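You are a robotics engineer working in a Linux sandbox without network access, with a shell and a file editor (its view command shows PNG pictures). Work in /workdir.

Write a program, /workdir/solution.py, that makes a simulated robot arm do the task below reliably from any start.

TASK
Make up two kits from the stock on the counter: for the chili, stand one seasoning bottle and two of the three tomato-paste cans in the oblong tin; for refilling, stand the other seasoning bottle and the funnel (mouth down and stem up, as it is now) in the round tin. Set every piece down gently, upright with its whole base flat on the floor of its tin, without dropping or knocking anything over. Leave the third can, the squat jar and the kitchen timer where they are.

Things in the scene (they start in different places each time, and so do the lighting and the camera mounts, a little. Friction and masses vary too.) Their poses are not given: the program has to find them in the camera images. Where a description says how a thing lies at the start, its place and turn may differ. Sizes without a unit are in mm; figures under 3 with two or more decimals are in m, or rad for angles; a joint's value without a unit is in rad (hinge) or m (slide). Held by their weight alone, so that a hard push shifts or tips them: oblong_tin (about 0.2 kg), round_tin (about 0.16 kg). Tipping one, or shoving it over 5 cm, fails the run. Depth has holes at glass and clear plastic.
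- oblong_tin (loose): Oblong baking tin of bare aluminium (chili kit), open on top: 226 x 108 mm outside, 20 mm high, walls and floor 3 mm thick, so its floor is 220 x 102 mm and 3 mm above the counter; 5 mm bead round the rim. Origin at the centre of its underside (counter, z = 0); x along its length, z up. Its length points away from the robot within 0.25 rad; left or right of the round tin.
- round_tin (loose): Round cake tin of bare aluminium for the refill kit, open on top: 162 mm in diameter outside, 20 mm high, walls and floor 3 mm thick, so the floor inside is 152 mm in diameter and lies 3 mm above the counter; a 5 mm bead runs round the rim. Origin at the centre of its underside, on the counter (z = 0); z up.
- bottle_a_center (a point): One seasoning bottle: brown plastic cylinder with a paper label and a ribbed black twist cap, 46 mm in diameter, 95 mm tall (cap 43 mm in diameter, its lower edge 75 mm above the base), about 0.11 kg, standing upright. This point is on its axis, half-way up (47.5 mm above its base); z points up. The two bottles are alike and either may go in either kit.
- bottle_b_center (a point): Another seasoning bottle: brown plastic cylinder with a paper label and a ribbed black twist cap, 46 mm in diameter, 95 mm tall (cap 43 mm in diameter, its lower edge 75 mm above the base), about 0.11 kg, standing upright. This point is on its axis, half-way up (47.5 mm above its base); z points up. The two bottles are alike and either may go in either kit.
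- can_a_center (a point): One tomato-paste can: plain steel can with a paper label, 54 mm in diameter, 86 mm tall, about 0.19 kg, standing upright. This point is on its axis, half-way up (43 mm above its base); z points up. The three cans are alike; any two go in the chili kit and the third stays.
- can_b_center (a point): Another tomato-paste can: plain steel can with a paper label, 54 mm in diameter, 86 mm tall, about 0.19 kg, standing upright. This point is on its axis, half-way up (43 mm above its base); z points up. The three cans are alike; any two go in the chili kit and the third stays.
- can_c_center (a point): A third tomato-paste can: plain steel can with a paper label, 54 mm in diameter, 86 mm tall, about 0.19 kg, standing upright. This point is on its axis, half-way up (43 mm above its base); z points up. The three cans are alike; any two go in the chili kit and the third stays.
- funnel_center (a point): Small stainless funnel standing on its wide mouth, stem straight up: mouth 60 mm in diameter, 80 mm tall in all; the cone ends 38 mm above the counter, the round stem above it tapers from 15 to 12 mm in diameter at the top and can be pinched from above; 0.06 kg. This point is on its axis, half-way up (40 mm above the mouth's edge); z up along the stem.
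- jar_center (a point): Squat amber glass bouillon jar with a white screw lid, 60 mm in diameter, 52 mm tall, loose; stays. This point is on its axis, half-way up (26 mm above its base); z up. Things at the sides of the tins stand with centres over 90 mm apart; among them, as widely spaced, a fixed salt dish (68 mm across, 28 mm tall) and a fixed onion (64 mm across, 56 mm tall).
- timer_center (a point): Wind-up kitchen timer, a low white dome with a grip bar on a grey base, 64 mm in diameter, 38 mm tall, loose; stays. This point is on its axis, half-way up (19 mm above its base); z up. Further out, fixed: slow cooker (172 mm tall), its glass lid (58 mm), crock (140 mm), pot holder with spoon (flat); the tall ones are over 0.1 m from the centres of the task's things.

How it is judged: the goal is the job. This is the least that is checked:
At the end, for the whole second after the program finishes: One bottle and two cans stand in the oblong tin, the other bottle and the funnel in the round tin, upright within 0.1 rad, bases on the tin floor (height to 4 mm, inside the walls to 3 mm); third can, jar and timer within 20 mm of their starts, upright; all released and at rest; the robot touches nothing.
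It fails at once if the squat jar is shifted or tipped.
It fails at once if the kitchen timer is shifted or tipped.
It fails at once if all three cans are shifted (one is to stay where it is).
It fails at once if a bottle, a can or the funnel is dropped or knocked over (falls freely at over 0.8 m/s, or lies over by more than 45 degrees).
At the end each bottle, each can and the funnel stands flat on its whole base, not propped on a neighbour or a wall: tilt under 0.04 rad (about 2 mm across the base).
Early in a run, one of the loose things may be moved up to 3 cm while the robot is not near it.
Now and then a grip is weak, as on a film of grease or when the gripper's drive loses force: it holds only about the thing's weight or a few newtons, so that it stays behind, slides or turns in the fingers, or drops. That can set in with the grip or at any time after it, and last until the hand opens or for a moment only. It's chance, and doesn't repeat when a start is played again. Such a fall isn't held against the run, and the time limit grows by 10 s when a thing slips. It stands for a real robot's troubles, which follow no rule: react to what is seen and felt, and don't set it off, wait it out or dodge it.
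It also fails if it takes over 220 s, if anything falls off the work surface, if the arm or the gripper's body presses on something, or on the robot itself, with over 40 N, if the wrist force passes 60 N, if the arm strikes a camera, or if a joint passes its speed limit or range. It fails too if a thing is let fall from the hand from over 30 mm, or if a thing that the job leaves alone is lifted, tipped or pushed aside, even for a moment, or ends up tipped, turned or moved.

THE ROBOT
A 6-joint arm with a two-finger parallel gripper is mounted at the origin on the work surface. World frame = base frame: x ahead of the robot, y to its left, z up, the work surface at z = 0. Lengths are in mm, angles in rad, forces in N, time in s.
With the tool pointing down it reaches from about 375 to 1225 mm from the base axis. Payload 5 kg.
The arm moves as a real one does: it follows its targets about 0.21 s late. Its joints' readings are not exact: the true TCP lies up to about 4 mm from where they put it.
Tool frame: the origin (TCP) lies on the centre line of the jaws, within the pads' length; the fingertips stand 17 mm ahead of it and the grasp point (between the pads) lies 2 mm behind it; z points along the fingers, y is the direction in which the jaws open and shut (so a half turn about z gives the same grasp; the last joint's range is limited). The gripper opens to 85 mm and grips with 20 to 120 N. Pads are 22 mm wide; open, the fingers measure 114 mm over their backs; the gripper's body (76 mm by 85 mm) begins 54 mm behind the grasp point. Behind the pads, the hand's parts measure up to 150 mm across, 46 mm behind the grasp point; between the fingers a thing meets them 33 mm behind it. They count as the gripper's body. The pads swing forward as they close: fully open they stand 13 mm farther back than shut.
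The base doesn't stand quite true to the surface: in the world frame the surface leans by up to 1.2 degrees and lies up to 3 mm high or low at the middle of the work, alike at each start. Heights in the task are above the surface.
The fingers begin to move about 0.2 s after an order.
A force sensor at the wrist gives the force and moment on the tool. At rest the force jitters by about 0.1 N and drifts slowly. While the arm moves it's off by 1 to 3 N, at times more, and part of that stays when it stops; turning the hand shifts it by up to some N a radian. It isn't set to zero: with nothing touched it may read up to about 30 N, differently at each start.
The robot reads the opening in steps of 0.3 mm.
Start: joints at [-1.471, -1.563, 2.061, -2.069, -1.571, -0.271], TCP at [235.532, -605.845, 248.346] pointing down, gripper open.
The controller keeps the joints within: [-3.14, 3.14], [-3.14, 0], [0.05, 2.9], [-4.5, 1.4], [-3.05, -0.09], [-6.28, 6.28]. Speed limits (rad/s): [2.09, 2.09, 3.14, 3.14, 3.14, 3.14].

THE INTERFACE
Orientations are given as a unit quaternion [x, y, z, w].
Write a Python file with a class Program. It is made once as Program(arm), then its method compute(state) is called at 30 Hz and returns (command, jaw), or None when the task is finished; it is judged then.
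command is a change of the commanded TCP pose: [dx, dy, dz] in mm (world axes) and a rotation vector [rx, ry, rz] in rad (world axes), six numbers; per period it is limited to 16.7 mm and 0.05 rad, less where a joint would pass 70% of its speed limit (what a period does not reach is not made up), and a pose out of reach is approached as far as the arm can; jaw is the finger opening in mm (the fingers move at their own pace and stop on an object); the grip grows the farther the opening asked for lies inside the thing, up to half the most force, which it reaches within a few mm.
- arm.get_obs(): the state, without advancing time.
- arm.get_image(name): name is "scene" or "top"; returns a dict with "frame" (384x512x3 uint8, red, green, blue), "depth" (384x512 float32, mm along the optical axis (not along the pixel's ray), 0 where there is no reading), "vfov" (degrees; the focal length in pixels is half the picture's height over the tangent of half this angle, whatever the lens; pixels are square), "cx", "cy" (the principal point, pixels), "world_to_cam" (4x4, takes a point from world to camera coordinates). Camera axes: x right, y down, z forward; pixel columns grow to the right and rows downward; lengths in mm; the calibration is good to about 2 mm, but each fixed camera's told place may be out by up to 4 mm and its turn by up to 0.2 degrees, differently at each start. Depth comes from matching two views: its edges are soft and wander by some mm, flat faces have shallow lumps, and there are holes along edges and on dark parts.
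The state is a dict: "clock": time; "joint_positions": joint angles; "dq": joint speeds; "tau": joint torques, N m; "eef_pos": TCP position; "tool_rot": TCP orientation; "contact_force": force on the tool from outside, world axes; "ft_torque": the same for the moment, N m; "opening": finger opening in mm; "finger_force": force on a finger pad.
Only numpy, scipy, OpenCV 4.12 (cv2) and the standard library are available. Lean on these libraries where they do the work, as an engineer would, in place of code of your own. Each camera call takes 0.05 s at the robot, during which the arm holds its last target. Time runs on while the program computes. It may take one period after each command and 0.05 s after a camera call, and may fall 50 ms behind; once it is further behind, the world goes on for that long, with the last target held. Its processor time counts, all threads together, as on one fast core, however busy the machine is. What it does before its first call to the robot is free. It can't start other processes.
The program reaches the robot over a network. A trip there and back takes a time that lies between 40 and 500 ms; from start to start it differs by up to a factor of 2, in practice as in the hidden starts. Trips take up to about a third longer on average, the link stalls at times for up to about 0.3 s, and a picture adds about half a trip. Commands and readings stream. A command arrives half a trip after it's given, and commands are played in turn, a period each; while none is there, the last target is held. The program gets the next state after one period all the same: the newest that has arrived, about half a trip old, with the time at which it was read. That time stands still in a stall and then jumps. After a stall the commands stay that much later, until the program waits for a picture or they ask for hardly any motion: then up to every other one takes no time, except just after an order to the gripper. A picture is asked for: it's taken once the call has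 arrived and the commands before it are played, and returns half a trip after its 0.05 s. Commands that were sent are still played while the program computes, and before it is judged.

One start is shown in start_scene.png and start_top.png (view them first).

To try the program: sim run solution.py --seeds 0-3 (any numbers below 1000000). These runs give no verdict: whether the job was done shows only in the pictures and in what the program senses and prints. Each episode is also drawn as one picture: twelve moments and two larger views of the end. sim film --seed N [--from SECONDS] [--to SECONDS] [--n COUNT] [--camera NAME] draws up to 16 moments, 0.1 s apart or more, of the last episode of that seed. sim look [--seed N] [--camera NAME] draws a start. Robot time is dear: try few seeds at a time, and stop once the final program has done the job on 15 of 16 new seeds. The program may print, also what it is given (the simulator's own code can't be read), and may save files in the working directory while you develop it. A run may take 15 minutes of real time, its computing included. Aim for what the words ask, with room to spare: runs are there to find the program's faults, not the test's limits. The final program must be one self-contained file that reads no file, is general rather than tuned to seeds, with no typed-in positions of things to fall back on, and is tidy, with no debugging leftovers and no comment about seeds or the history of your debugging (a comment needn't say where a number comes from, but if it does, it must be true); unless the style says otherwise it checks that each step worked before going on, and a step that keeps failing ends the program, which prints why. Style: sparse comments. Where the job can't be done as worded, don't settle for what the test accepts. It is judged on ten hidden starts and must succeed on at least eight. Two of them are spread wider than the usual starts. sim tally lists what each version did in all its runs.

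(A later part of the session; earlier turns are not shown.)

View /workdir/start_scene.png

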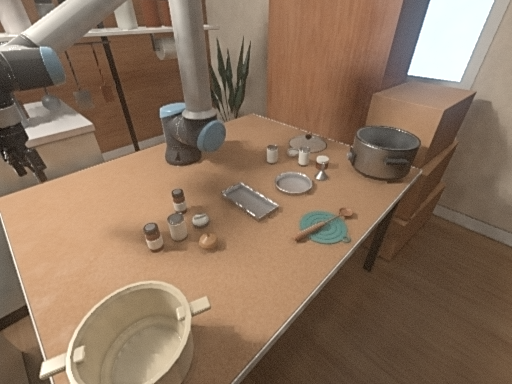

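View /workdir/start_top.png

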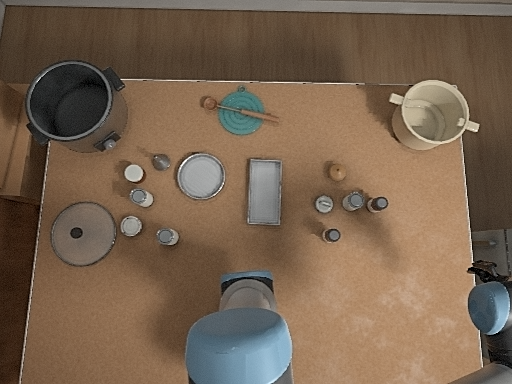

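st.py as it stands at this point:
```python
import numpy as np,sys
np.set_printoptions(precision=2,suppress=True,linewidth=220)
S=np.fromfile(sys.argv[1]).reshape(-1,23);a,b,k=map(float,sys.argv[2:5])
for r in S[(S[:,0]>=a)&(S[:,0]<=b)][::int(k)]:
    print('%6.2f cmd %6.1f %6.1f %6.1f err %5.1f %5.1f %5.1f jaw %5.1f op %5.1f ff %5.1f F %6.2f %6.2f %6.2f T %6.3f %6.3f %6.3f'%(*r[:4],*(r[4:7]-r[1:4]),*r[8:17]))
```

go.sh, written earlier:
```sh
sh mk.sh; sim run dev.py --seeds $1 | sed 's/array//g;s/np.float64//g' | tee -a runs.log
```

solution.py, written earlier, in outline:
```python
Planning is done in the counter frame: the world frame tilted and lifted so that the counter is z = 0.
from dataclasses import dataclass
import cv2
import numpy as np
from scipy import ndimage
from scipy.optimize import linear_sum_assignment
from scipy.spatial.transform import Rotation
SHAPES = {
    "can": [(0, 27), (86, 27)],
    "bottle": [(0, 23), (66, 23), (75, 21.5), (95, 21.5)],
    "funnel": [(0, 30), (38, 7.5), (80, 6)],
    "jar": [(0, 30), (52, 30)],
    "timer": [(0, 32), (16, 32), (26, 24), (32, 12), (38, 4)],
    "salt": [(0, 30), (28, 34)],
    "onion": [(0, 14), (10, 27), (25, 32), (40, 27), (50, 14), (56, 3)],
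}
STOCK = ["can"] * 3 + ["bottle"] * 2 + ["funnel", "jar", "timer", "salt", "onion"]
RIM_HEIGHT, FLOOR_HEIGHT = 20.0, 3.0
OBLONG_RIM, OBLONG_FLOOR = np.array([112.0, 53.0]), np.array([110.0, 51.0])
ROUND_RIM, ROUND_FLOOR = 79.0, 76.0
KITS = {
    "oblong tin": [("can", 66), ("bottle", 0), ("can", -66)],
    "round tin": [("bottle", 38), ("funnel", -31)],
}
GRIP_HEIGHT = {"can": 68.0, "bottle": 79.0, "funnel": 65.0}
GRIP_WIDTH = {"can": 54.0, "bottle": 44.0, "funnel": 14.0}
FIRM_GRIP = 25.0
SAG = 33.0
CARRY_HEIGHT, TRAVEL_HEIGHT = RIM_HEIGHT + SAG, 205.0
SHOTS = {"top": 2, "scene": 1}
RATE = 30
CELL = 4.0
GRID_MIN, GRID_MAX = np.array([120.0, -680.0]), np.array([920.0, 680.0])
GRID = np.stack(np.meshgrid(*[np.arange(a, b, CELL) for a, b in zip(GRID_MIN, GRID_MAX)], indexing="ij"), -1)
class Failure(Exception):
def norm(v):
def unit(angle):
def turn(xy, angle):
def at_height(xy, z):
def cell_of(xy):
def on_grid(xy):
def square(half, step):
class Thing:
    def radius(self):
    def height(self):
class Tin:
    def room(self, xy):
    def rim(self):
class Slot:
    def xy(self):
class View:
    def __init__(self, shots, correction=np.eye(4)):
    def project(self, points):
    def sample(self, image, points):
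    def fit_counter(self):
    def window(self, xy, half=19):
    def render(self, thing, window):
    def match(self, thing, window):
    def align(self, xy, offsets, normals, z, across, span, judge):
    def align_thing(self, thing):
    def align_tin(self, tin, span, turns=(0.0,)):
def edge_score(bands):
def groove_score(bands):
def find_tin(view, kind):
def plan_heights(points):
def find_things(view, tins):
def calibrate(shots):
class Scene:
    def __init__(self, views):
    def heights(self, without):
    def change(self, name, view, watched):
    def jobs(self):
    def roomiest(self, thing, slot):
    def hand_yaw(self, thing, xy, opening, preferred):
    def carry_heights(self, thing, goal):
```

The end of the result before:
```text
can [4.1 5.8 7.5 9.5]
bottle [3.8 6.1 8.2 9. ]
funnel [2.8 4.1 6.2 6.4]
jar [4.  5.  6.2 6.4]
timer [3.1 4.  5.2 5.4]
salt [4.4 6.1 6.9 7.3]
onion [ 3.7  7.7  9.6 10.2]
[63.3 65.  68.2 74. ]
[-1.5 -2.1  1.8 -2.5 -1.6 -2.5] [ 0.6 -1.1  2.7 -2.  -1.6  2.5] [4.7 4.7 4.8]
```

```bash
cd /workdir; time sh go.sh 8-11
```

```text
seed 8: ran (177.07 s, 4.96 s of it while the program computed)
  peaks (forces smoothed over 0.04 s; joint_speed as a share of its limit): {'wrist_N': 34.67, 'joint_speed': 0.36}
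  printed:
    /workdir/data/r1799218697_30142
       bottle [379.  274.6] [542. 191.] [53] yaw 3.77 3.77 [0.4 1.2 4. ] j5 f3 b7 c7 t3 c5 c6 b5 o7 s6
       change oblong tin [ 5.3 46.8]
      5.7 s  the oblong tin has moved
       moved [('onion', ([ 594.4, -382. ]), 4)] [(17.0), (0.0)] [] 10
       bottle [379.3 275.1] [558.5 195.5] [53] yaw 3.77 3.77 [0.4 1.2 4. ] j6 f4 b6 c6 t4 c6 c7 b5 o6 s7
       grip 43.086 58.3263392932713 24.025
       touch True 0.5 61.488454677164555 33.1667
       moved [('bottle', ([561.5, 196.1]), 155)] [(0.0), (0.0)] [([3. , 0.6])] 10
     39.1 s  bottle set down in the oblong tin, 3 mm off its mark
       bottle [ 546.1 -279. ] [577.  -3.] [53] yaw 5.66 5.66 [-0.2  0.8  2.2] j5 f4 c7 t3 c5 c6 b5 b8 o7 s7
       grip 43.086 59.184700646437705 51.1417
     51.4 s  the bottle slipped
       touch True 4.5 62.17767611145973 52.9167
       moved [] [(0.0), (0.0)] [] 10
       bottle [ 548.8 -280.8] [577.  -3.] [53] yaw 5.75 5.75 [-0.2  0.8  2.2] j5 f4 c6 t4 c5 c6 b5 b8 o6 s7
       grip 43.086 58.992378800176084 70.5583
       touch True 1.1 61.55833183787763 79.8167
       moved [('bottle', ([579.8,  -3.8]), 201)] [(0.0), (0.0)] [([ 2.8, -0.8])] 10
     85.6 s  bottle set down in the round tin, 3 mm off its mark
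       can [ 390.3 -315.7] [493.5 195.5] [53, 53] yaw 4.66 4.66 [-0.9  2.5  1.3] j5 f4 c6 t3 c6 c7 b7 b8 o6 s7
       grip 52.772 60.799779295921326 96.5083
       touch True 1.5 63.217560052871704 107.9833
       moved [('can', ([494.7, 193.3]), 67)] [(0.0), (0.0)] [([ 1.2, -2.2])] 10
    114.0 s  can set down in the oblong tin, 2 mm off its mark
       can [502.1 381.6] [626.5 195.5] [73, 53] yaw 5.20 5.03 [-1.   3.6  1.4] j5 f3 t3 c6 c5 c5 b8 b7 o6 s7
       grip 53.106 61.19146227836609 127.1583
       touch True -0.2 63.19894194602966 137.9333
       moved [('can', ([626.3, 194.3]), 65)] [(0.0), (0.0)] [([-0.2, -1.2])] 10
    143.9 s  can set down in the oblong tin, 1 mm off its mark
       funnel [374.6 397.9] [510.  -3.] [53, 53] yaw 5.42 5.16 [-1.2  3.9  1.5] j6 f5 t3 c6 c6 b12 b7 o7 c7 s8
       grip 12.024 58.50593710842077 157.35
       touch True -1.1 59.307948388159275 169.075
       moved [('funnel', ([509.7,  -2.9]), 70)] [(0.0), (0.0)] [([-0.3,  0.1])] 10
    174.5 s  funnel set down in the round tin, 0 mm off its mark
    174.5 s  both kits are made up
seed 9: ran (200.59 s, 4.18 s of it while the program computed)
  peaks (forces smoothed over 0.04 s; joint_speed as a share of its limit): {'wrist_N': 33.16, 'joint_speed': 0.36}
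  printed:
    /workdir/data/r1799218698_30143
       bottle [ 633.7 -206.8] [574. -86.] [53] yaw 5.97 5.97 [-4.8 -0.6  4. ] c4 t4 c5 b6 j5 f6 c5 o9 s6 b5
       change bottle [ 2.8 96.5]
      5.3 s  the bottle has moved
       moved [('bottle', ([ 620.7, -187.3]), 23)] [(0.0), (0.0)] [] 10
       bottle [ 620.7 -187.3] [574. -86.] [53] yaw 5.99 5.99 [-4.8 -0.6  4. ] c5 t4 c4 b5 j5 f6 c5 o8 b5 s6
       grip 42.751999999999995 59.16143712121993 24.725
       touch True 0.3 61.50744060985744 34.975
       moved [('bottle', ([574.3, -84.9]), 112)] [(0.0), (0.0)] [([0.3, 1.1])] 10
     41.2 s  bottle set down in the round tin, 1 mm off its mark
       can [ 448.7 -319.8] [403.1 197.4] [53] yaw 4.47 4.47 [-4.5 -0.7  3.7] c4 t4 c3 b5 j5 f6 b5 c6 o8 s5
       grip 52.772 60.37334382534027 53.6667
       touch True -0.2 63.185237646102905 66.55
       moved [('can', ([405.2, 200.9]), 128), ('onion', ([ 609.5, -413.7]), 5)] [(0.0), (0.0)] [([2.2, 3.4])] 10
     73.0 s  can set down in the oblong tin, 4 mm off its mark
       bottle [472.2 425.8] [469.5 207. ] [93, 53] yaw 4.91 5.00 [-4.7 -3.3  3. ] c5 t5 c6 b6 j5 f5 b6 c5 o8 s6
       grip 42.418 59.18945699231699 87.5833
     88.3 s  the bottle slipped
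       touch True 2.6 61.33221774129197 95.125
       moved [] [(0.0), (0.0)] [] 10
       bottle [471.7 426.3] [469.5 206. ] [93, 53] yaw 4.91 4.91 [-4.7 -3.3  3. ] c5 t4 c6 b5 j4 f7 b8 c6 o7 s5
       grip 42.751999999999995 59.338419092819095 116.625
       touch True 0.3 62.71987874060869 129.6167
       moved [('bottle', ([468.9, 208.5]), 64)] [(0.0), (0.0)] [([-0.6,  2.5])] 10
    135.9 s  bottle set down in the oblong tin, 3 mm off its mark
       can [ 301.2 -329.1] [534.4 214.6] [53, 53] yaw 4.47 4.47 [-4.3 -4.2  2.8] c5 t5 c6 b9 j5 f6 b6 c6 o7 s6
       grip 52.772 60.43129205703735 148.0333
       touch True 0.2 63.04593086242676 161.7417
       moved [('can', ([535.3, 213.8]), 67)] [(0.0), (0.0)] [([ 0.9, -0.7])] 10
    167.9 s  can set down in the oblong tin, 1 mm off its mark
       funnel [ 544.  -288.4] [505. -86.] [53, 53] yaw 4.77 4.77 [-4.3 -4.1  2.9] t4 c6 b7 j5 c5 f6 b6 c6 o7 s5
       grip 11.69 59.04160242062062 181.0583
       touch True -0.3 59.11743171047419 192.5083
       moved [('funnel', ([505.8, -88.1]), 68)] [(0.0), (0.0)] [([ 0.8, -2.1])] 10
    197.5 s  funnel set down in the round tin, 2 mm off its mark
    197.5 s  both kits are made up
seed 10: ran (162.56 s, 3.73 s of it while the program computed)
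  peaks (forces smoothed over 0.04 s; joint_speed as a share of its limit): {'wrist_N': 22.69, 'joint_speed': 0.36}
  printed:
    /workdir/data/r1799218698_30147
       bottle [589.5 197.5] [495.  72.] [53] yaw 3.46 3.46 [-0.6  2.8  4. ] s7 o12 t5 b5 c6 c5 j6 f4 c5 b5
       grip 41.416000000000004 58.02466677152552 14.575
       touch True 0.6 59.67832459195051 24.975
       moved [('onion', ([437. , 421.3]), 105), ('bottle', ([494.5,  73.4]), 156), ('funnel', ([513.6, 376.9]), 17)] [(0.0), (0.0)] [([-0.5,  1.4])] 10
     30.7 s  bottle set down in the oblong tin, 1 mm off its mark
       can [436.9 295.5] [428.6  64.4] [53] yaw 4.99 4.99 [-1.   2.6  4.5] s7 t5 b5 c5 o10 c5 b7 j6 f4 c5
       grip 52.772 60.20990252494812 45.7083
       touch True 0.8 63.15483570098877 56.5333
       moved [('can', ([428.7,  67. ]), 66), ('onion', ([442. , 424.4]), 6)] [(0.0), (0.0)] [([0.1, 2.5])] 10
     62.3 s  can set down in the oblong tin, 3 mm off its mark
       can [ 560.1 -353.1] [560.4  80.6] [53] yaw 5.00 5.00 [-0.5  0.9  4.6] s7 t5 b5 c7 o11 c5 b7 j7 f3 c5
       grip 52.772 61.13272547721863 75.325
       touch True -0.9 63.16323280334473 87.6917
       moved [('onion', ([436.5, 422.4]), 6), ('can', ([557.4,  81.7]), 64)] [(0.0), (0.0)] [([-3. ,  1.1])] 10
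     93.3 s  can set down in the oblong tin, 3 mm off its mark
       bottle [ 372.9 -348.6] [ 679.  -197.5] [53, 53] yaw 4.58 4.58 [-1.3 -0.   6. ] s7 t5 b5 c7 o10 c5 b7 j6 f3 c8
       grip 41.416000000000004 58.25757128186524 106.0667
       touch True 1.3 61.27959623001516 117.9333
       moved [('onion', ([344.4, 604.6]), 204), ('bottle', ([ 676.8, -196.3]), 270)] [(0.0), (0.0)] [([-2.2,  1.2])] 10
    123.0 s  bottle set down in the round tin, 3 mm off its mark
       funnel [514.  376.7] [ 609.5 -197.5] [53, 133] yaw 4.05 4.31 [-2.  -0.3  6.8] s7 o12 t5 c7 c5 b9 j6 f4 c8 b7
       grip 11.356 58.54469792917371 137.8667
       touch True 1.7 59.00902194902301 154.625
       moved [('funnel', ([ 611., -198.]), 66)] [(0.0), (0.0)] [([ 1.5, -0.5])] 10
    159.4 s  funnel set down in the round tin, 2 mm off its mark
    159.4 s  both kits are made up
seed 11: ran (169.82 s, 4.12 s of it while the program computed)
  peaks (forces smoothed over 0.04 s; joint_speed as a share of its limit): {'wrist_N': 57.16, 'joint_speed': 0.36}
  printed:
    /workdir/data/r1799218698_30145
       can [ 674.2 -208.9] [ 572.2 -139.4] [53] yaw 5.98 5.98 [ 0.  -0.2  4. ] f6 j5 b6 t5 c5 c5 o6 b7 c6 s6
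       grip 52.772 60.77560544013977 12.7667
       touch True 0.1 63.089518547058105 21.6167
       moved [('funnel', ([ 379.2, -388.2]), 6), ('bottle', ([448.9, 211.7]), 21), ('can', ([ 568. , -137.4]), 128)] [(0.0), (0.0)] [([-4.1,  2.1])] 10
     27.8 s  can set down in the oblong tin, 5 mm off its mark
       bottle [595.8 350.9] [632.5 204. ] [53] yaw 4.45 4.45 [ 1.7 -0.8  6.2] f6 j6 t4 b6 c5 c5 o8 c6 b5 s7
       grip 42.751999999999995 59.05020475387573 40.4667
       touch True 0.7 61.59484885632992 49.4917
       moved [('bottle', ([632.4, 203.6]), 107)] [(0.0), (0.0)] [([-0.1, -0.4])] 10
     55.5 s  bottle set down in the round tin, 0 mm off its mark
       bottle [449.3 211.8] [ 504.5 -146. ] [53] yaw 4.26 4.70 [ 1.7 -0.5  6.3] f5 j5 b5 t3 c5 c4 o7 c6 b7 s6
       change bottle [ 2.9 15. ]
       grip 42.418 58.5146174300462 68.1167
       touch True 0.8 61.61514904350042 77.8667
       moved [('bottle', ([ 504.7, -146.1]), 64)] [(0.0), (1.0)] [([ 0.2, -0.1])] 10
     82.6 s  bottle set down in the oblong tin, 0 mm off its mark
       can [484.2 377.7] [ 439.8 -153.6] [53, 53] yaw 4.97 4.97 [ 1.8 -0.5  6.2] f6 j5 t4 c4 c4 b6 o7 c6 b7 s6
       grip 52.772 60.74668049812317 95.1583
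     97.0 s  the can slipped
       touch True 5.2 68.65889310836792 102.025
       moved [('can', ([472. , 294.3]), 84)] [(0.0), (1.0)] [] 10
       can [472.  294.3] [ 439.8 -153.6] [53, 53] yaw 6.09 5.22 [ 1.8 -0.5  6.2] f5 j5 t4 c5 c5 b6 o7 c7 b7 s6
       change can [ 4.9 18.3]
       grip 52.772 60.33605217933655 121.2583
       touch True 0.1 63.165321350097656 132.4667
       moved [('can', ([ 439.8, -153.9]), 65), ('timer', ([ 448.8, -287.5]), 5)] [(0.0), (0.0)] [([ 0. , -0.3])] 10
    137.6 s  can set down in the oblong tin, 0 mm off its mark
       funnel [ 379.1 -388.7] [563.5 203.5] [53, 53] yaw 4.25 4.25 [ 1.9 -0.5  6. ] f5 j5 c7 t4 c5 b7 o7 c7 b5 s7
       grip 11.69 59.10116393119097 148.35
       touch True 0.9 59.07515316735953 161.2
       moved [('funnel', ([562.4, 208.6]), 70)] [(0.0), (0.0)] [([-1.1,  5.1])] 10
    167.2 s  funnel set down in the round tin, 5 mm off its mark
    167.2 s  both kits are made up
seed 8 drawn, picture: /workdir/pics/film_20_8.png
seed 9 drawn, picture: /workdir/pics/film_20_9.png
seed 10 drawn, picture: /workdir/pics/film_20_10.png
seed 11 drawn, picture: /workdir/pics/film_20_11.png
4 run

real	4m29.440s
user	0m0.045s
sys	0m0.020s
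```

```bash
cd /workdir; python3 st.py data/*30145.st 95.5 103.5 3 | awk 'NR<25||NR>58'; echo; python3 st.py data/*30143.st 87 89.6 2;python3 st.py data/*30143.st 94 96 3; echo;  python3 st.py data/*30142.st 50.5 53.5 2
```

```text
 95.51 cmd  490.9  381.0   87.2 err  -0.0   0.1 -18.7 jaw  48.0 op  52.8 ff  63.0 F  -2.44   3.93  -4.69 T -0.034  0.022  0.050
 95.60 cmd  490.9  381.0   96.0 err  -0.2  -0.1 -26.1 jaw  48.0 op  52.8 ff  63.0 F  -2.50   4.03  -5.03 T -0.029  0.032  0.049
 95.70 cmd  490.9  381.0  104.6 err  -0.2  -0.1 -31.0 jaw  48.0 op  52.8 ff  63.0 F  -2.55   3.74  -5.56 T -0.038  0.027  0.049
 95.79 cmd  490.9  381.0  112.2 err  -0.2  -0.1 -33.4 jaw  48.0 op  52.8 ff  63.0 F  -2.71   3.21  -6.02 T -0.027  0.027  0.045
 95.90 cmd  490.9  381.0  117.9 err  -0.1  -0.1 -31.2 jaw  48.0 op  52.8 ff  63.0 F  -2.78   4.00  -5.24 T -0.025  0.030  0.045
 95.99 cmd  490.9  381.0  120.8 err  -0.1  -0.0 -26.8 jaw  48.0 op  52.8 ff  63.0 F  -2.60   3.50  -5.15 T -0.029  0.033  0.047
 96.11 cmd  490.9  381.0  121.0 err  -0.0   0.0 -17.6 jaw  48.0 op  52.8 ff  63.0 F  -2.53   3.80  -5.22 T -0.030  0.030  0.053
 96.19 cmd  490.8  380.9  121.0 err  -0.0   0.2 -11.6 jaw  48.0 op  52.8 ff  63.0 F  -2.19   3.61  -5.14 T -0.026  0.019  0.047
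 96.31 cmd  490.5  378.5  121.0 err   0.4   2.6  -5.3 jaw  48.0 op  52.8 ff  63.0 F  -2.20   3.45  -4.20 T -0.029  0.029  0.052
 96.38 cmd  489.8  373.4  121.0 err   1.0   7.6  -3.0 jaw  48.0 op  52.8 ff  63.0 F  -2.00   3.85  -4.65 T -0.032  0.023  0.047
 96.49 cmd  488.8  365.9  121.0 err   2.0  15.0  -1.2 jaw  48.0 op  52.8 ff  63.0 F  -2.48   3.90  -5.10 T -0.012  0.030  0.050
 96.60 cmd  487.4  356.1  121.0 err   3.2  23.6  -0.5 jaw  48.0 op  52.8 ff  63.0 F  -2.27   4.17  -5.17 T  0.014  0.020  0.053
 96.71 cmd  485.7  344.2  121.0 err   4.4  32.1  -0.3 jaw  48.0 op  52.8 ff  63.0 F  -2.43   4.13  -4.88 T  0.031  0.022  0.054
 96.80 cmd  483.8  330.5  121.0 err   5.6  41.0  -0.2 jaw  48.0 op  52.8 ff  63.0 F  -2.22   5.04  -4.98 T  0.028  0.022  0.052
 96.90 cmd  481.7  315.1  121.0 err   6.8  48.9  -0.1 jaw  48.0 op  52.8 ff  63.0 F  -2.86   4.92  -5.10 T  0.023  0.023  0.055
 97.00 cmd  479.3  298.2  121.0 err   7.8  56.1  -0.1 jaw  48.0 op  53.1 ff  49.3 F  -3.26   3.96  -4.48 T  0.022  0.031  0.050
 97.10 cmd  479.3  298.2  118.3 err   6.3  44.3   2.7 jaw  48.0 op  53.4 ff  15.0 F  -2.97   4.74  -3.52 T  0.024  0.028  0.052
 97.21 cmd  479.3  298.2  112.5 err   4.3  29.5   8.5 jaw  48.0 op  52.4 ff  67.1 F  -1.46   4.46  -5.26 T  0.014  0.015  0.049
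 97.31 cmd  479.3  298.2  106.7 err   2.3  15.5  14.2 jaw  48.0 op  52.4 ff  67.1 F  -3.34   2.53  -5.13 T -0.206  0.055  0.048
 97.41 cmd  479.3  298.2  104.0 err   1.2   7.0  15.6 jaw  48.0 op  52.4 ff  67.1 F  -2.79   2.33  -4.74 T -0.148  0.024  0.049
 97.51 cmd  479.3  298.2  104.0 err   0.4   3.0  12.0 jaw  48.0 op  52.4 ff  67.1 F  -2.80   2.50  -4.61 T -0.094  0.041  0.045
 97.60 cmd  479.3  298.2  104.0 err   0.2   1.4   7.7 jaw  48.0 op  52.4 ff  67.1 F  -3.13   3.19  -5.07 T -0.053  0.027  0.051
 97.70 cmd  479.3  298.2  104.0 err  -0.1   0.5   3.7 jaw  48.0 op  52.4 ff  67.2 F  -2.82   3.32  -6.01 T -0.048  0.039  0.049
 97.81 cmd  479.3  298.2  104.0 err  -0.2   0.2   1.4 jaw  48.0 op  52.4 ff  67.2 F  -2.26   3.92  -4.94 T -0.036  0.022  0.050
101.31 cmd  479.3  298.2   75.7 err  -0.1  -0.0   3.5 jaw  48.0 op  52.4 ff  67.2 F  -2.52   3.78  -4.99 T -0.030  0.026  0.043
101.41 cmd  479.3  298.2   74.9 err  -0.1  -0.0   3.4 jaw  48.0 op  52.4 ff  67.2 F  -2.52   3.67  -4.80 T -0.032  0.035  0.048
101.51 cmd  479.3  298.2   74.1 err  -0.1  -0.0   3.5 jaw  48.0 op  52.4 ff  67.1 F  -2.29   3.50  -4.74 T -0.034  0.021  0.045
101.61 cmd  479.3  298.2   73.3 err  -0.2   0.0   3.5 jaw  48.0 op  52.4 ff  67.1 F  -1.99   3.43  -4.95 T -0.032  0.026  0.048
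101.69 cmd  479.3  298.2   72.5 err  -0.2  -0.0   3.5 jaw  48.0 op  52.4 ff  67.1 F  -2.54   3.57  -4.74 T -0.024  0.023  0.052
101.80 cmd  479.3  298.2   71.5 err  -0.1  -0.0   3.5 jaw  48.0 op  52.4 ff  67.1 F  -2.46   3.64  -4.77 T -0.031  0.021  0.049
101.90 cmd  479.3  298.2   70.7 err  -0.2  -0.0   3.5 jaw  48.0 op  52.4 ff  67.1 F  -2.65   3.50  -4.65 T -0.026  0.027  0.047
101.99 cmd  479.3  298.2   70.7 err  -0.2  -0.0   2.7 jaw  48.0 op  52.4 ff  67.2 F  -2.35   3.92  -4.83 T -0.029  0.032  0.051
102.08 cmd  479.3  298.2   73.2 err   0.3   0.1  -0.1 jaw  48.0 op  52.4 ff  70.0 F -12.05  -0.03  22.76 T -0.996  2.819  0.072
102.21 cmd  479.3  298.2   73.2 err   1.0   0.3  -0.2 jaw  48.0 op  52.4 ff  73.0 F -23.96  -4.13  52.10 T -2.175  6.254  0.071
102.30 cmd  479.3  298.2   73.2 err   1.0   0.4  -0.1 jaw  48.0 op  52.4 ff  69.7 F  -5.21   2.79  14.86 T -0.162  0.860  0.066
102.37 cmd  479.3  298.2   73.2 err   0.8   0.3  -0.1 jaw  50.6 op  52.4 ff  68.9 F  -2.03   4.17   5.77 T  0.230 -0.168  0.052
102.50 cmd  479.3  298.2   73.2 err   0.5   0.1   0.1 jaw  54.5 op  52.4 ff  68.0 F  -1.23   4.10  -0.77 T  0.142 -0.380  0.036
102.61 cmd  479.3  298.2   73.2 err   0.3   0.1   0.1 jaw  58.4 op  52.4 ff  67.9 F  -1.74   3.91  -1.58 T  0.087 -0.282  0.043
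102.71 cmd  479.3  298.2   73.2 err   0.2   0.1   0.1 jaw  62.3 op  52.4 ff  67.8 F  -1.76   4.12  -2.38 T  0.078 -0.251  0.041
102.81 cmd  479.3  298.2   73.2 err   0.2   0.1   0.2 jaw  66.2 op  52.4 ff  67.8 F  -1.72   4.16  -2.23 T  0.075 -0.229  0.042
102.91 cmd  479.3  298.2   73.2 err  -0.1   0.0  -0.1 jaw  70.1 op  54.1 ff   0.1 F  -3.10   3.67  -2.92 T -0.054  0.066  0.046
103.00 cmd  479.3  298.2   73.2 err  -0.0   0.0   0.0 jaw  74.0 op  57.8 ff   0.0 F  -2.87   3.77  -2.53 T -0.032  0.030  0.055
103.10 cmd  479.3  298.2   73.2 err   0.0   0.0   0.0 jaw  74.0 op  61.8 ff   0.0 F  -2.78   3.90  -2.53 T -0.037  0.031  0.053
103.21 cmd  479.3  298.2   73.2 err  -0.0   0.0   0.0 jaw  74.0 op  65.8 ff   0.0 F  -2.89   4.19  -2.63 T -0.026  0.022  0.048
103.31 cmd  479.3  298.2   73.2 err   0.0   0.0   0.0 jaw  74.0 op  69.8 ff   0.0 F  -2.88   3.77  -2.70 T -0.034  0.023  0.051
103.38 cmd  479.3  298.2   73.6 err  -0.0   0.0  -0.3 jaw  74.0 op  72.5 ff   0.0 F  -2.89   3.80  -2.51 T -0.030  0.026  0.047

 87.11 cmd  469.8  424.6   79.0 err  -0.0  -0.0   0.0 jaw  38.0 op  47.1 ff   0.2 F  -4.33   0.56  -3.53 T -0.126 -0.106  0.029
 87.17 cmd  469.8  424.6   79.0 err  -0.0  -0.0   0.0 jaw  38.0 op  46.1 ff   0.2 F  -4.32   0.72  -3.78 T -0.162 -0.122  0.024
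 87.25 cmd  469.8  424.6   79.0 err   0.2  -0.0   0.2 jaw  38.0 op  44.8 ff  12.3 F  -4.70  -0.54   0.34 T -0.495 -0.036  0.019
 87.32 cmd  469.8  424.6   79.0 err   0.3   0.1   0.3 jaw  38.0 op  43.8 ff  30.7 F  -5.52  -0.89   3.37 T -0.724  0.176  0.028
 87.38 cmd  469.8  424.6   79.0 err   0.3   0.1   0.4 jaw  38.0 op  43.4 ff  40.8 F  -5.92  -1.65   4.46 T -0.829  0.280  0.025
 87.42 cmd  469.8  424.6   79.0 err   0.4   0.1   0.4 jaw  38.0 op  43.4 ff  40.9 F  -6.04  -1.47   4.20 T -0.816  0.286  0.027
 87.51 cmd  469.8  424.6   79.0 err   0.5   0.1   0.6 jaw  38.0 op  42.4 ff  59.2 F  -6.68  -2.13   7.13 T -1.038  0.468  0.023
 87.58 cmd  469.8  424.6   79.2 err   0.5   0.1   0.3 jaw  38.0 op  42.4 ff  59.2 F  -6.97  -2.43   7.35 T -1.031  0.473  0.026
 87.66 cmd  469.8  424.6   80.8 err   0.5   0.1  -1.3 jaw  38.0 op  42.4 ff  59.2 F  -6.58  -2.22   7.10 T -1.023  0.464  0.026
 87.72 cmd  469.8  424.6   83.9 err   0.4   0.1  -4.3 jaw  38.0 op  42.4 ff  59.2 F  -6.52  -2.08   7.01 T -1.024  0.466  0.031
 87.76 cmd  469.8  424.6   88.2 err   0.4   0.2  -8.6 jaw  38.0 op  42.4 ff  59.2 F  -6.64  -2.27   6.94 T -1.020  0.465  0.034
 87.83 cmd  469.8  424.6   93.5 err   0.5   0.1 -13.9 jaw  38.0 op  42.4 ff  59.2 F  -6.88  -2.13   6.97 T -1.022  0.472  0.029
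 87.92 cmd  469.8  424.6   99.7 err   0.5   0.1 -20.2 jaw  38.0 op  42.4 ff  59.2 F  -6.61  -2.08   6.99 T -1.024  0.462  0.023
 87.99 cmd  469.8  424.6  106.6 err   0.4   0.1 -27.1 jaw  38.0 op  42.4 ff  59.2 F  -6.93  -2.26   7.11 T -1.025  0.468  0.026
 88.05 cmd  469.8  424.6  114.0 err   0.4   0.1 -34.4 jaw  38.0 op  42.4 ff  59.4 F  -6.34  -1.89   5.85 T -0.950  0.399  0.032
 88.12 cmd  469.8  424.6  121.6 err   0.2   0.0 -41.9 jaw  38.0 op  42.4 ff  60.8 F  -4.91   0.70  -4.95 T -0.105 -0.065  0.029
 88.18 cmd  469.8  424.6  129.4 err  -0.1  -0.0 -48.9 jaw  38.0 op  42.4 ff  60.8 F  -4.60   0.90  -5.88 T -0.052 -0.069  0.024
 88.23 cmd  469.8  424.6  137.0 err  -0.1  -0.1 -55.3 jaw  38.0 op  42.4 ff  60.8 F  -4.82   1.26  -6.00 T -0.053 -0.082  0.034
 88.30 cmd  469.8  424.6  140.4 err  -0.1  -0.1 -56.0 jaw  38.0 op  44.4 ff  19.4 F  -4.91   1.58  -5.33 T -0.049 -0.089  0.024
 88.37 cmd  469.8  424.6  138.1 err  -0.1  -0.1 -49.8 jaw  38.0 op  42.1 ff  62.7 F  -4.95   0.92  -4.72 T -0.070 -0.056  0.032
 88.45 cmd  469.8  424.6  134.1 err  -0.1  -0.1 -39.7 jaw  38.0 op  42.1 ff  60.8 F  -3.99   1.78  -4.98 T -0.051 -0.087  0.025
 88.47 cmd  469.8  424.6  129.2 err  -0.1  -0.1 -33.4 jaw  38.0 op  42.1 ff  60.8 F  -4.47   0.84  -5.24 T -0.054 -0.094  0.028
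 88.53 cmd  469.8  424.6  124.1 err  -0.1  -0.0 -22.3 jaw  38.0 op  42.1 ff  60.8 F  -3.83   1.56  -5.18 T -0.049 -0.079  0.027
 88.66 cmd  469.8  424.6  119.5 err   0.0   0.0  -4.9 jaw  38.0 op  42.1 ff  60.8 F  -5.24   1.27  -5.47 T -0.051 -0.084  0.031
 88.72 cmd  469.8  424.6  116.3 err   0.0   0.1   5.7 jaw  38.0 op  42.1 ff  60.8 F  -4.44   1.65  -5.38 T -0.056 -0.084  0.031
 88.78 cmd  469.8  424.6  115.0 err   0.1   0.1  12.2 jaw  38.0 op  42.1 ff  60.8 F  -5.19   1.50  -3.61 T -0.049 -0.084  0.018
 88.82 cmd  469.8  424.6  115.0 err   0.2   0.2  15.7 jaw  38.0 op  42.1 ff  60.8 F  -4.28   0.71  -3.47 T -0.043 -0.084  0.030
 88.88 cmd  469.8  424.6  115.0 err   0.2   0.2  19.0 jaw  38.0 op  42.1 ff  60.8 F  -3.70   1.46  -3.95 T -0.048 -0.087  0.023
 88.99 cmd  469.8  424.6  115.0 err   0.2   0.1  18.6 jaw  38.0 op  42.1 ff  60.8 F  -4.70   0.89  -4.30 T -0.049 -0.085  0.025
 89.03 cmd  469.8  424.6  115.0 err   0.1   0.1  17.2 jaw  38.0 op  42.1 ff  60.8 F  -4.90   0.47  -4.60 T -0.052 -0.079  0.030
 89.12 cmd  469.8  424.6  115.0 err   0.0   0.1  12.4 jaw  38.0 op  42.1 ff  60.8 F  -3.33  -0.02  -4.44 T -0.045 -0.077  0.021
 89.19 cmd  469.8  424.6  115.0 err  -0.1   0.1   8.7 jaw  38.0 op  42.1 ff  60.8 F  -4.71   0.08  -5.14 T -0.044 -0.083  0.024
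 89.26 cmd  469.8  424.6  115.0 err  -0.1   0.0   5.4 jaw  38.0 op  42.1 ff  60.8 F  -4.95   0.87  -5.64 T -0.051 -0.080  0.016
 89.33 cmd  469.8  424.6  115.0 err  -0.1  -0.1   3.2 jaw  38.0 op  42.1 ff  60.8 F  -4.80   1.34  -5.15 T -0.049 -0.080  0.030
 89.38 cmd  469.8  424.6  115.0 err  -0.2  -0.0   1.9 jaw  38.0 op  42.1 ff  60.8 F  -4.64   0.78  -5.44 T -0.047 -0.084  0.023
 89.46 cmd  469.8  424.6  115.0 err  -0.2  -0.0   0.9 jaw  38.0 op  42.1 ff  60.8 F  -4.44   0.83  -5.51 T -0.046 -0.082  0.031
 89.53 cmd  469.8  424.6  115.0 err  -0.1  -0.0   0.5 jaw  38.0 op  42.1 ff  60.8 F  -4.58   1.04  -5.22 T -0.045 -0.088  0.023
 89.58 cmd  469.8  424.6  115.0 err  -0.1  -0.0   0.2 jaw  38.0 op  42.1 ff  60.8 F  -4.72   1.10  -5.38 T -0.054 -0.080  0.023
 94.01 cmd  469.8  424.6   83.9 err  -0.1  -0.0   3.5 jaw  38.0 op  42.1 ff  60.8 F  -4.51   1.06  -5.09 T -0.049 -0.082  0.025
 94.11 cmd  469.8  424.6   83.3 err  -0.1  -0.0   3.5 jaw  38.0 op  42.1 ff  60.8 F  -4.69   1.13  -5.05 T -0.046 -0.087  0.027
 94.22 cmd  469.8  424.6   82.5 err  -0.1  -0.0   3.5 jaw  38.0 op  42.1 ff  60.8 F  -4.30   1.11  -4.95 T -0.044 -0.081  0.028
 94.31 cmd  469.8  424.6   81.8 err  -0.1  -0.0   3.5 jaw  38.0 op  42.1 ff  60.8 F  -4.93   0.73  -4.91 T -0.046 -0.080  0.032
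 94.40 cmd  469.8  424.6   81.6 err  -0.1  -0.0   3.0 jaw  38.0 op  42.1 ff  60.8 F  -4.83   0.94  -4.83 T -0.048 -0.080  0.031
 94.50 cmd  469.8  424.6   81.6 err  -0.1  -0.0   2.4 jaw  38.0 op  42.1 ff  60.8 F  -5.01   0.77  -5.15 T -0.048 -0.089  0.031
 94.62 cmd  469.8  424.6   81.6 err  -0.1  -0.0   1.5 jaw  38.0 op  42.1 ff  60.8 F  -4.69   1.11  -4.84 T -0.041 -0.088  0.025
 94.72 cmd  469.8  424.6   81.1 err  -0.1   0.0   1.4 jaw  38.0 op  42.1 ff  60.8 F  -5.08   1.18  -4.59 T -0.049 -0.085  0.025
 94.81 cmd  469.8  424.6   80.5 err  -0.1   0.0   1.5 jaw  38.0 op  42.1 ff  60.8 F  -4.77   1.24  -5.11 T -0.051 -0.089  0.034
 94.92 cmd  469.8  424.6   80.2 err  -0.1  -0.0   1.5 jaw  38.0 op  42.1 ff  60.8 F  -4.80   1.24  -5.15 T -0.048 -0.086  0.028
 95.02 cmd  469.8  424.6   80.1 err  -0.1  -0.0   1.5 jaw  38.0 op  42.1 ff  60.9 F  -4.59   1.05  -4.14 T -0.131 -0.065  0.028
 95.12 cmd  469.8  424.6   81.6 err   0.1   0.0   0.0 jaw  38.0 op  42.1 ff  61.3 F  -5.27  -0.18  -0.49 T -0.400  0.097  0.028
 95.22 cmd  469.8  424.6   81.6 err   0.3   0.1  -0.1 jaw  38.0 op  42.1 ff  62.2 F  -6.36  -1.38   6.71 T -0.840  0.499  0.017
 95.31 cmd  469.8  424.6   81.6 err   0.5   0.2  -0.1 jaw  38.0 op  42.1 ff  62.9 F  -7.80  -2.72  12.25 T -1.205  0.846  0.011
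 95.42 cmd  469.8  424.6   81.6 err   0.8   0.3  -0.2 jaw  38.0 op  42.1 ff  63.6 F  -9.22  -3.58  17.45 T -1.561  1.160  0.008
 95.51 cmd  469.8  424.6   81.6 err   0.7   0.3  -0.1 jaw  41.9 op  42.1 ff  62.8 F  -7.53  -2.88  10.89 T -1.226  0.823  0.011
 95.62 cmd  469.8  424.6   81.6 err   0.4   0.1   0.0 jaw  45.8 op  42.1 ff  61.7 F  -5.78  -0.87   2.36 T -0.622  0.283  0.023
 95.72 cmd  469.8  424.6   81.6 err   0.2   0.1   0.1 jaw  49.7 op  42.1 ff  61.3 F  -5.18  -0.27  -0.61 T -0.395  0.096  0.027
 95.83 cmd  469.8  424.6   81.6 err   0.1   0.0   0.0 jaw  53.6 op  42.1 ff  61.2 F  -4.86   0.09  -2.13 T -0.293  0.014  0.029
 95.88 cmd  469.8  424.6   81.6 err   0.1   0.0   0.1 jaw  57.5 op  42.1 ff  61.1 F  -4.97   0.03  -2.20 T -0.266 -0.007  0.034

 50.51 cmd  547.8 -279.2   79.0 err  -0.0  -0.0   0.0 jaw  41.2 op  51.1 ff   0.3 F   7.37   4.53   5.04 T  0.070  0.242 -0.021
 50.58 cmd  547.8 -279.2   79.0 err  -0.1  -0.0  -0.0 jaw  39.9 op  49.8 ff   0.2 F   7.49   4.31   5.02 T  0.032  0.194 -0.023
 50.64 cmd  547.8 -279.2   79.0 err  -0.0   0.0  -0.0 jaw  38.6 op  48.4 ff   0.3 F   7.54   4.17   5.08 T  0.051  0.215 -0.024
 50.69 cmd  547.8 -279.2   79.0 err  -0.0  -0.0   0.0 jaw  38.0 op  47.4 ff   0.5 F   6.23   4.89   5.31 T  0.154  0.409 -0.017
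 50.77 cmd  547.8 -279.2   79.0 err  -0.1   0.0  -0.0 jaw  38.0 op  46.1 ff   0.0 F   7.65   4.24   4.59 T -0.017  0.101 -0.020
 50.85 cmd  547.8 -279.2   79.0 err  -0.0  -0.0   0.1 jaw  38.0 op  44.8 ff  15.1 F   6.07   5.30   9.23 T  0.359  0.610 -0.015
 50.92 cmd  547.8 -279.2   79.0 err   0.1  -0.1   0.2 jaw  38.0 op  44.1 ff  36.5 F   4.98   6.03  12.48 T  0.622  0.908 -0.005
 50.98 cmd  547.8 -279.2   79.0 err   0.2  -0.2   0.4 jaw  38.0 op  43.1 ff  58.9 F   3.26   7.37  17.04 T  1.086  1.503  0.007
 51.05 cmd  547.8 -279.2   79.0 err   0.2  -0.2   0.4 jaw  38.0 op  43.1 ff  59.2 F   3.65   7.01  16.32 T  0.961  1.357 -0.003
 51.11 cmd  547.8 -279.2   79.0 err   0.1  -0.1   0.4 jaw  38.0 op  43.1 ff  59.2 F   3.54   6.99  16.08 T  0.956  1.341  0.001
 51.17 cmd  547.8 -279.2   79.8 err   0.1  -0.2  -0.5 jaw  38.0 op  43.1 ff  59.2 F   3.70   6.77  15.85 T  0.947  1.339  0.005
 51.25 cmd  547.8 -279.2   82.1 err   0.1  -0.2  -2.8 jaw  38.0 op  43.1 ff  59.2 F   3.35   6.97  15.95 T  0.947  1.340 -0.002
 51.31 cmd  547.8 -279.2   85.7 err   0.2  -0.2  -6.4 jaw  38.0 op  43.1 ff  61.6 F   7.81   4.01   7.35 T -0.101  0.008 -0.022
 51.38 cmd  547.8 -279.2   87.8 err   0.1  -0.1  -8.7 jaw  38.0 op  44.8 ff  15.2 F   7.80   4.17   3.45 T -0.016  0.100 -0.027
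 51.44 cmd  547.8 -279.2   87.8 err  -0.0  -0.0  -8.8 jaw  38.0 op  45.1 ff   7.7 F   7.44   4.28   4.80 T  0.043  0.138 -0.024
 51.51 cmd  547.8 -279.2   87.8 err  -0.0  -0.0  -8.8 jaw  38.0 op  45.1 ff   7.4 F   7.89   4.14   4.16 T -0.010  0.088 -0.026
 51.58 cmd  547.8 -279.2   87.8 err  -0.1   0.1  -8.5 jaw  38.0 op  45.1 ff   7.2 F   7.42   4.78   3.58 T -0.012  0.108 -0.026
 51.63 cmd  547.8 -279.2   87.8 err  -0.1   0.1  -7.7 jaw  38.0 op  45.1 ff   6.8 F   8.00   4.28   3.10 T -0.007  0.093 -0.018
 51.71 cmd  547.8 -279.2   87.8 err  -0.2   0.0  -5.7 jaw  38.0 op  45.1 ff   5.5 F   8.11   4.85   4.21 T -0.009  0.121 -0.024
 51.74 cmd  547.8 -279.2   87.8 err  -0.1   0.0  -4.6 jaw  38.0 op  43.8 ff  26.3 F   7.15   5.24   7.46 T  0.194  0.351 -0.016
 51.84 cmd  547.8 -279.2   87.8 err  -0.1   0.0  -2.2 jaw  38.0 op  42.1 ff  60.8 F   7.58   4.50   3.50 T -0.024  0.090 -0.024
 51.91 cmd  547.8 -279.2   87.8 err  -0.0  -0.0  -1.3 jaw  38.0 op  42.1 ff  60.8 F   8.27   4.18   4.01 T -0.037  0.087 -0.024
 51.98 cmd  547.8 -279.2   87.8 err  -0.1   0.0  -0.7 jaw  38.0 op  42.1 ff  60.8 F   7.95   4.29   3.38 T -0.030  0.093 -0.024
 52.03 cmd  547.8 -279.2   87.8 err  -0.0   0.0  -0.4 jaw  38.0 op  42.1 ff  60.8 F   8.20   4.58   3.63 T -0.028  0.082 -0.024
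 52.11 cmd  547.8 -279.2   87.8 err  -0.0  -0.0  -0.2 jaw  38.0 op  42.1 ff  60.8 F   8.12   4.08   3.46 T -0.027  0.092 -0.026
 52.17 cmd  547.8 -279.2   87.0 err  -0.1   0.1   0.7 jaw  38.0 op  42.1 ff  60.8 F   8.04   4.21   3.52 T -0.031  0.092 -0.019
 52.25 cmd  547.8 -279.2   86.1 err  -0.1   0.0   1.6 jaw  38.0 op  42.1 ff  60.8 F   8.00   4.01   3.54 T -0.025  0.088 -0.017
 52.32 cmd  547.8 -279.2   85.2 err  -0.1   0.0   2.5 jaw  38.0 op  42.1 ff  60.8 F   8.19   4.07   3.50 T -0.031  0.079 -0.023
 52.38 cmd  547.8 -279.2   84.3 err  -0.1   0.0   3.4 jaw  38.0 op  42.1 ff  60.8 F   8.17   4.08   3.51 T -0.027  0.089 -0.019
 52.44 cmd  547.8 -279.2   84.1 err  -0.1   0.0   3.5 jaw  38.0 op  42.1 ff  60.8 F   8.05   4.28   3.38 T -0.029  0.092 -0.029
 52.51 cmd  547.8 -279.2   83.7 err  -0.1   0.0   3.5 jaw  38.0 op  42.1 ff  60.8 F   8.30   4.34   3.45 T -0.027  0.094 -0.031
 52.58 cmd  547.8 -279.2   83.0 err  -0.1   0.0   3.5 jaw  38.0 op  42.1 ff  60.8 F   8.14   4.44   3.61 T -0.030  0.091 -0.025
 52.64 cmd  547.8 -279.2   82.4 err  -0.1   0.0   3.5 jaw  38.0 op  42.1 ff  60.8 F   8.03   4.20   3.42 T -0.027  0.086 -0.029
 52.71 cmd  547.8 -279.2   81.7 err  -0.1   0.0   3.5 jaw  38.0 op  42.1 ff  60.8 F   8.03   4.23   3.45 T -0.028  0.097 -0.030
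 52.77 cmd  547.8 -279.2   81.7 err  -0.1   0.0   2.9 jaw  38.0 op  42.1 ff  60.8 F   8.73   4.50   3.80 T -0.027  0.093 -0.021
 52.83 cmd  547.8 -279.2   81.7 err  -0.1   0.0   2.4 jaw  38.0 op  42.1 ff  60.8 F   8.29   4.51   3.61 T -0.031  0.083 -0.028
 52.92 cmd  547.8 -279.2   83.5 err  -0.0   0.0   0.0 jaw  38.0 op  42.1 ff  62.2 F   4.62   6.90  16.18 T  0.890  1.242 -0.005
 52.98 cmd  547.8 -279.2   83.5 err   0.2  -0.2  -0.1 jaw  38.0 op  42.1 ff  63.7 F  -0.33  10.46  28.88 T  2.144  2.807  0.024
 52.98 cmd  547.8 -279.2   83.5 err   0.2  -0.2  -0.2 jaw  38.0 op  42.1 ff  63.9 F  -0.70  10.68  30.04 T  2.291  3.006  0.024
 52.98 cmd  547.8 -279.2   83.5 err   0.2  -0.2  -0.2 jaw  38.0 op  42.1 ff  63.9 F  -0.70  10.68  30.04 T  2.291  3.006  0.024
 53.17 cmd  547.8 -279.2   83.5 err   0.6  -0.5  -0.2 jaw  38.0 op  42.1 ff  64.3 F  -0.07  10.82  32.45 T  2.269  2.851  0.030
 53.24 cmd  547.8 -279.2   83.5 err   0.4  -0.4  -0.1 jaw  39.3 op  42.1 ff  62.9 F   3.76   7.96  20.50 T  1.222  1.547  0.006
 53.31 cmd  547.8 -279.2   83.5 err   0.3  -0.3  -0.0 jaw  41.9 op  42.1 ff  62.0 F   6.61   5.47  12.55 T  0.462  0.580 -0.006
 53.38 cmd  547.8 -279.2   83.5 err   0.3  -0.2   0.1 jaw  44.5 op  42.1 ff  61.4 F   8.66   3.89   7.79 T -0.058 -0.069 -0.015
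 53.45 cmd  547.8 -279.2   83.5 err   0.2  -0.2   0.1 jaw  47.1 op  42.1 ff  61.1 F   9.11   3.74   6.26 T -0.185 -0.209 -0.029
```

```bash
cd /workdir; cat > sig.py <<'E'
import numpy as np,glob
for f in sorted(glob.glob('data/r17992179*.st')+glob.glob('data/r1799218*.st')):
    S=np.fromfile(f).reshape(-1,23);hold=(S[:,10]>2)&(S[:,8]<S[:,9]);e=np.flatnonzero(np.diff(hold.astype(int)));o=[]
    for a,b in zip(e[::2],e[1::2]):
        s=S[a:b];z0=s[10,6] if len(s)>30 else 1e9
        up=np.flatnonzero(s[:,6]>z0+3)
        if len(up)<5:continue
        t=s[up[0]:len(s)-22];d=s[-130:-22]
        o.append('w%d ff%.1f op%.1f n%.1f z%.0f'%(s[-1,9],np.ptp(t[:,10]),np.ptp(t[:,9]),d[:,13].max()-d[:5,13].mean(),s[-1,3]-z0-3))
    print(f[-9:],' | '.join(o))
E
python3 sig.py; cat > v9.py <<'E'
import pickle,glob,sys
from solution import *
fs=sorted(glob.glob('data/*30142.look*'));tilt,o,C=calibrate(pickle.load(open(fs[0],'rb')));R=[]
for f in fs[-3:]:
    sh=pickle.load(open(f,'rb'));v=View(sh['top'],C['top']);tins=[find_tin(v,k) for k in KITS];th=find_things(v,tins)
    h=ndimage.grey_closing(plan_heights(v.points[v.valid]),2)
    for t in th:
        if t.base:
            m=t.misfit;w=v.window(t.xy);xy=t.xy;v.match(t,w);print(t.kind,xy,m,t.misfit,np.sort(h[norm(GRID-xy)<34])[-8])
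    w=v.window(tins[0].xy,50);c=cv2.applyColorMap(np.uint8(np.clip(v.height[w]*2.4,0,255)),cv2.COLORMAP_TURBO);c[~v.valid[w]]=0
    R.append(np.vstack([sh['top'][0]['frame'][w][...,::-1],c]))
cv2.imwrite('t.png',cv2.resize(np.hstack(R),None,fx=4,fy=4,interpolation=0))
E
python3 v9.py
```

View /workdir/t.png

```text
46.pkl.st w52 ff0.0 op0.0 n0.6 z0 | w42 ff0.0 op0.0 n0.4 z-1 | w11 ff0.0 op0.0 n0.4 z0 | w52 ff0.0 op0.0 n0.9 z1 | w42 ff0.0 op0.0 n0.5 z2
47.pkl.st w52 ff0.0 op0.0 n0.5 z0 | w41 ff0.0 op0.0 n0.6 z0 | w52 ff55.7 op1.7 n1.2 z8 | w11 ff0.0 op0.0 n0.8 z-0 | w41 ff0.0 op0.0 n0.8 z-0
48.pkl.st w52 ff0.0 op0.0 n0.5 z-0 | w41 ff0.0 op0.0 n0.5 z1 | w41 ff0.0 op0.0 n0.8 z-0 | w52 ff0.0 op0.0 n0.6 z-1 | w11 ff0.0 op0.0 n0.5 z-1
49.pkl.st w52 ff0.0 op0.0 n0.4 z-0 | w52 ff0.0 op0.0 n0.2 z-2 | w42 ff0.0 op0.0 n0.3 z2 | w42 ff0.0 op0.0 n0.5 z0 | w11 ff0.0 op0.0 n0.8 z2
_18584.st w42 ff0.0 op0.0 n0.5 z-0 | w42 ff0.0 op0.0 n0.2 z0 | w11 ff0.0 op0.0 n0.6 z-0 | w52 ff0.0 op0.0 n0.9 z0 | w52 ff0.0 op0.0 n0.6 z1
_18583.st w41 ff0.0 op0.0 n0.1 z1 | w41 ff0.0 op0.0 n0.4 z1 | w11 ff0.1 op0.0 n0.5 z0 | w52 ff0.0 op0.0 n0.5 z0 | w52 ff0.0 op0.3 n0.2 z-0
_18585.st w42 ff0.0 op0.0 n0.4 z1 | w52 ff0.0 op0.0 n0.8 z-0 | w11 ff0.1 op0.0 n0.6 z-0 | w42 ff0.0 op0.0 n0.6 z0 | w53 ff0.0 op0.0 n0.7 z-0
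_18588.st w52 ff0.0 op0.0 n0.3 z-0 | w42 ff0.0 op0.0 n0.9 z0 | w52 ff0.0 op0.0 n0.3 z0 | w42 ff0.0 op0.0 n0.3 z1 | w11 ff0.1 op0.0 n0.3 z-0
_30142.st w43 ff0.0 op0.0 n0.7 z0 | w42 ff34.5 op1.7 n8.3 z1 | w42 ff0.0 op0.0 n0.4 z1 | w52 ff0.0 op0.0 n0.4 z1 | w52 ff0.0 op0.0 n0.5 z-1 | w12 ff0.1 op0.0 n1.0 z-1
_30143.st w42 ff0.0 op0.0 n0.4 z-0 | w52 ff0.0 op0.0 n0.7 z-1 | w42 ff54.8 op3.0 n0.2 z-1 | w42 ff0.0 op0.0 n0.5 z-0 | w52 ff0.0 op0.0 n0.3 z-0 | w11 ff0.0 op0.0 n0.7 z-1
_30145.st w52 ff0.0 op0.0 n0.4 z-0 | w42 ff0.0 op0.0 n0.8 z0 | w42 ff0.0 op0.0 n0.6 z0 | w52 ff52.2 op1.0 n0.6 z2 | w52 ff0.0 op0.0 n0.6 z-0 | w11 ff0.0 op0.0 n0.5 z1
_30147.st w41 ff0.0 op0.0 n0.3 z0 | w52 ff0.0 op0.0 n0.4 z0 | w52 ff0.0 op0.0 n0.7 z-1 | w41 ff0.0 op0.0 n0.4 z1 | w11 ff0.0 op0.0 n0.4 z2
can [494.65384615 193.28461538] 6.417134 6.3236914 89.4233
bottle [561.14285714 195.91836735] 8.310182 7.2986865 101.82639
bottle [579.68888889  -3.45555556] 7.4420967 7.432431 100.53335
can [494.81428571 193.04285714] 5.956893 5.5696115 88.76537
bottle [561.41765568 196.24617861] 11.649136 10.616275 102.01978
bottle [579.95876289  -3.59793814] 7.3228154 6.8443985 100.900665
can [626.33333333 194.27777778] 7.3135157 7.6125484 88.120735
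can [494.5        193.35826772] 6.1499767 5.4526305 89.85548
funnel [509.71152099  -2.884349  ] 5.491339 5.53 57.760105
bottle [561.46296296 195.94444444] 10.0133 9.2723 102.355896
bottle [579.77272727  -3.81818182] 6.673226 7.2044587 101.4431
can [626.0352747  194.15924828] 7.5702124 7.3765125 89.23063
```

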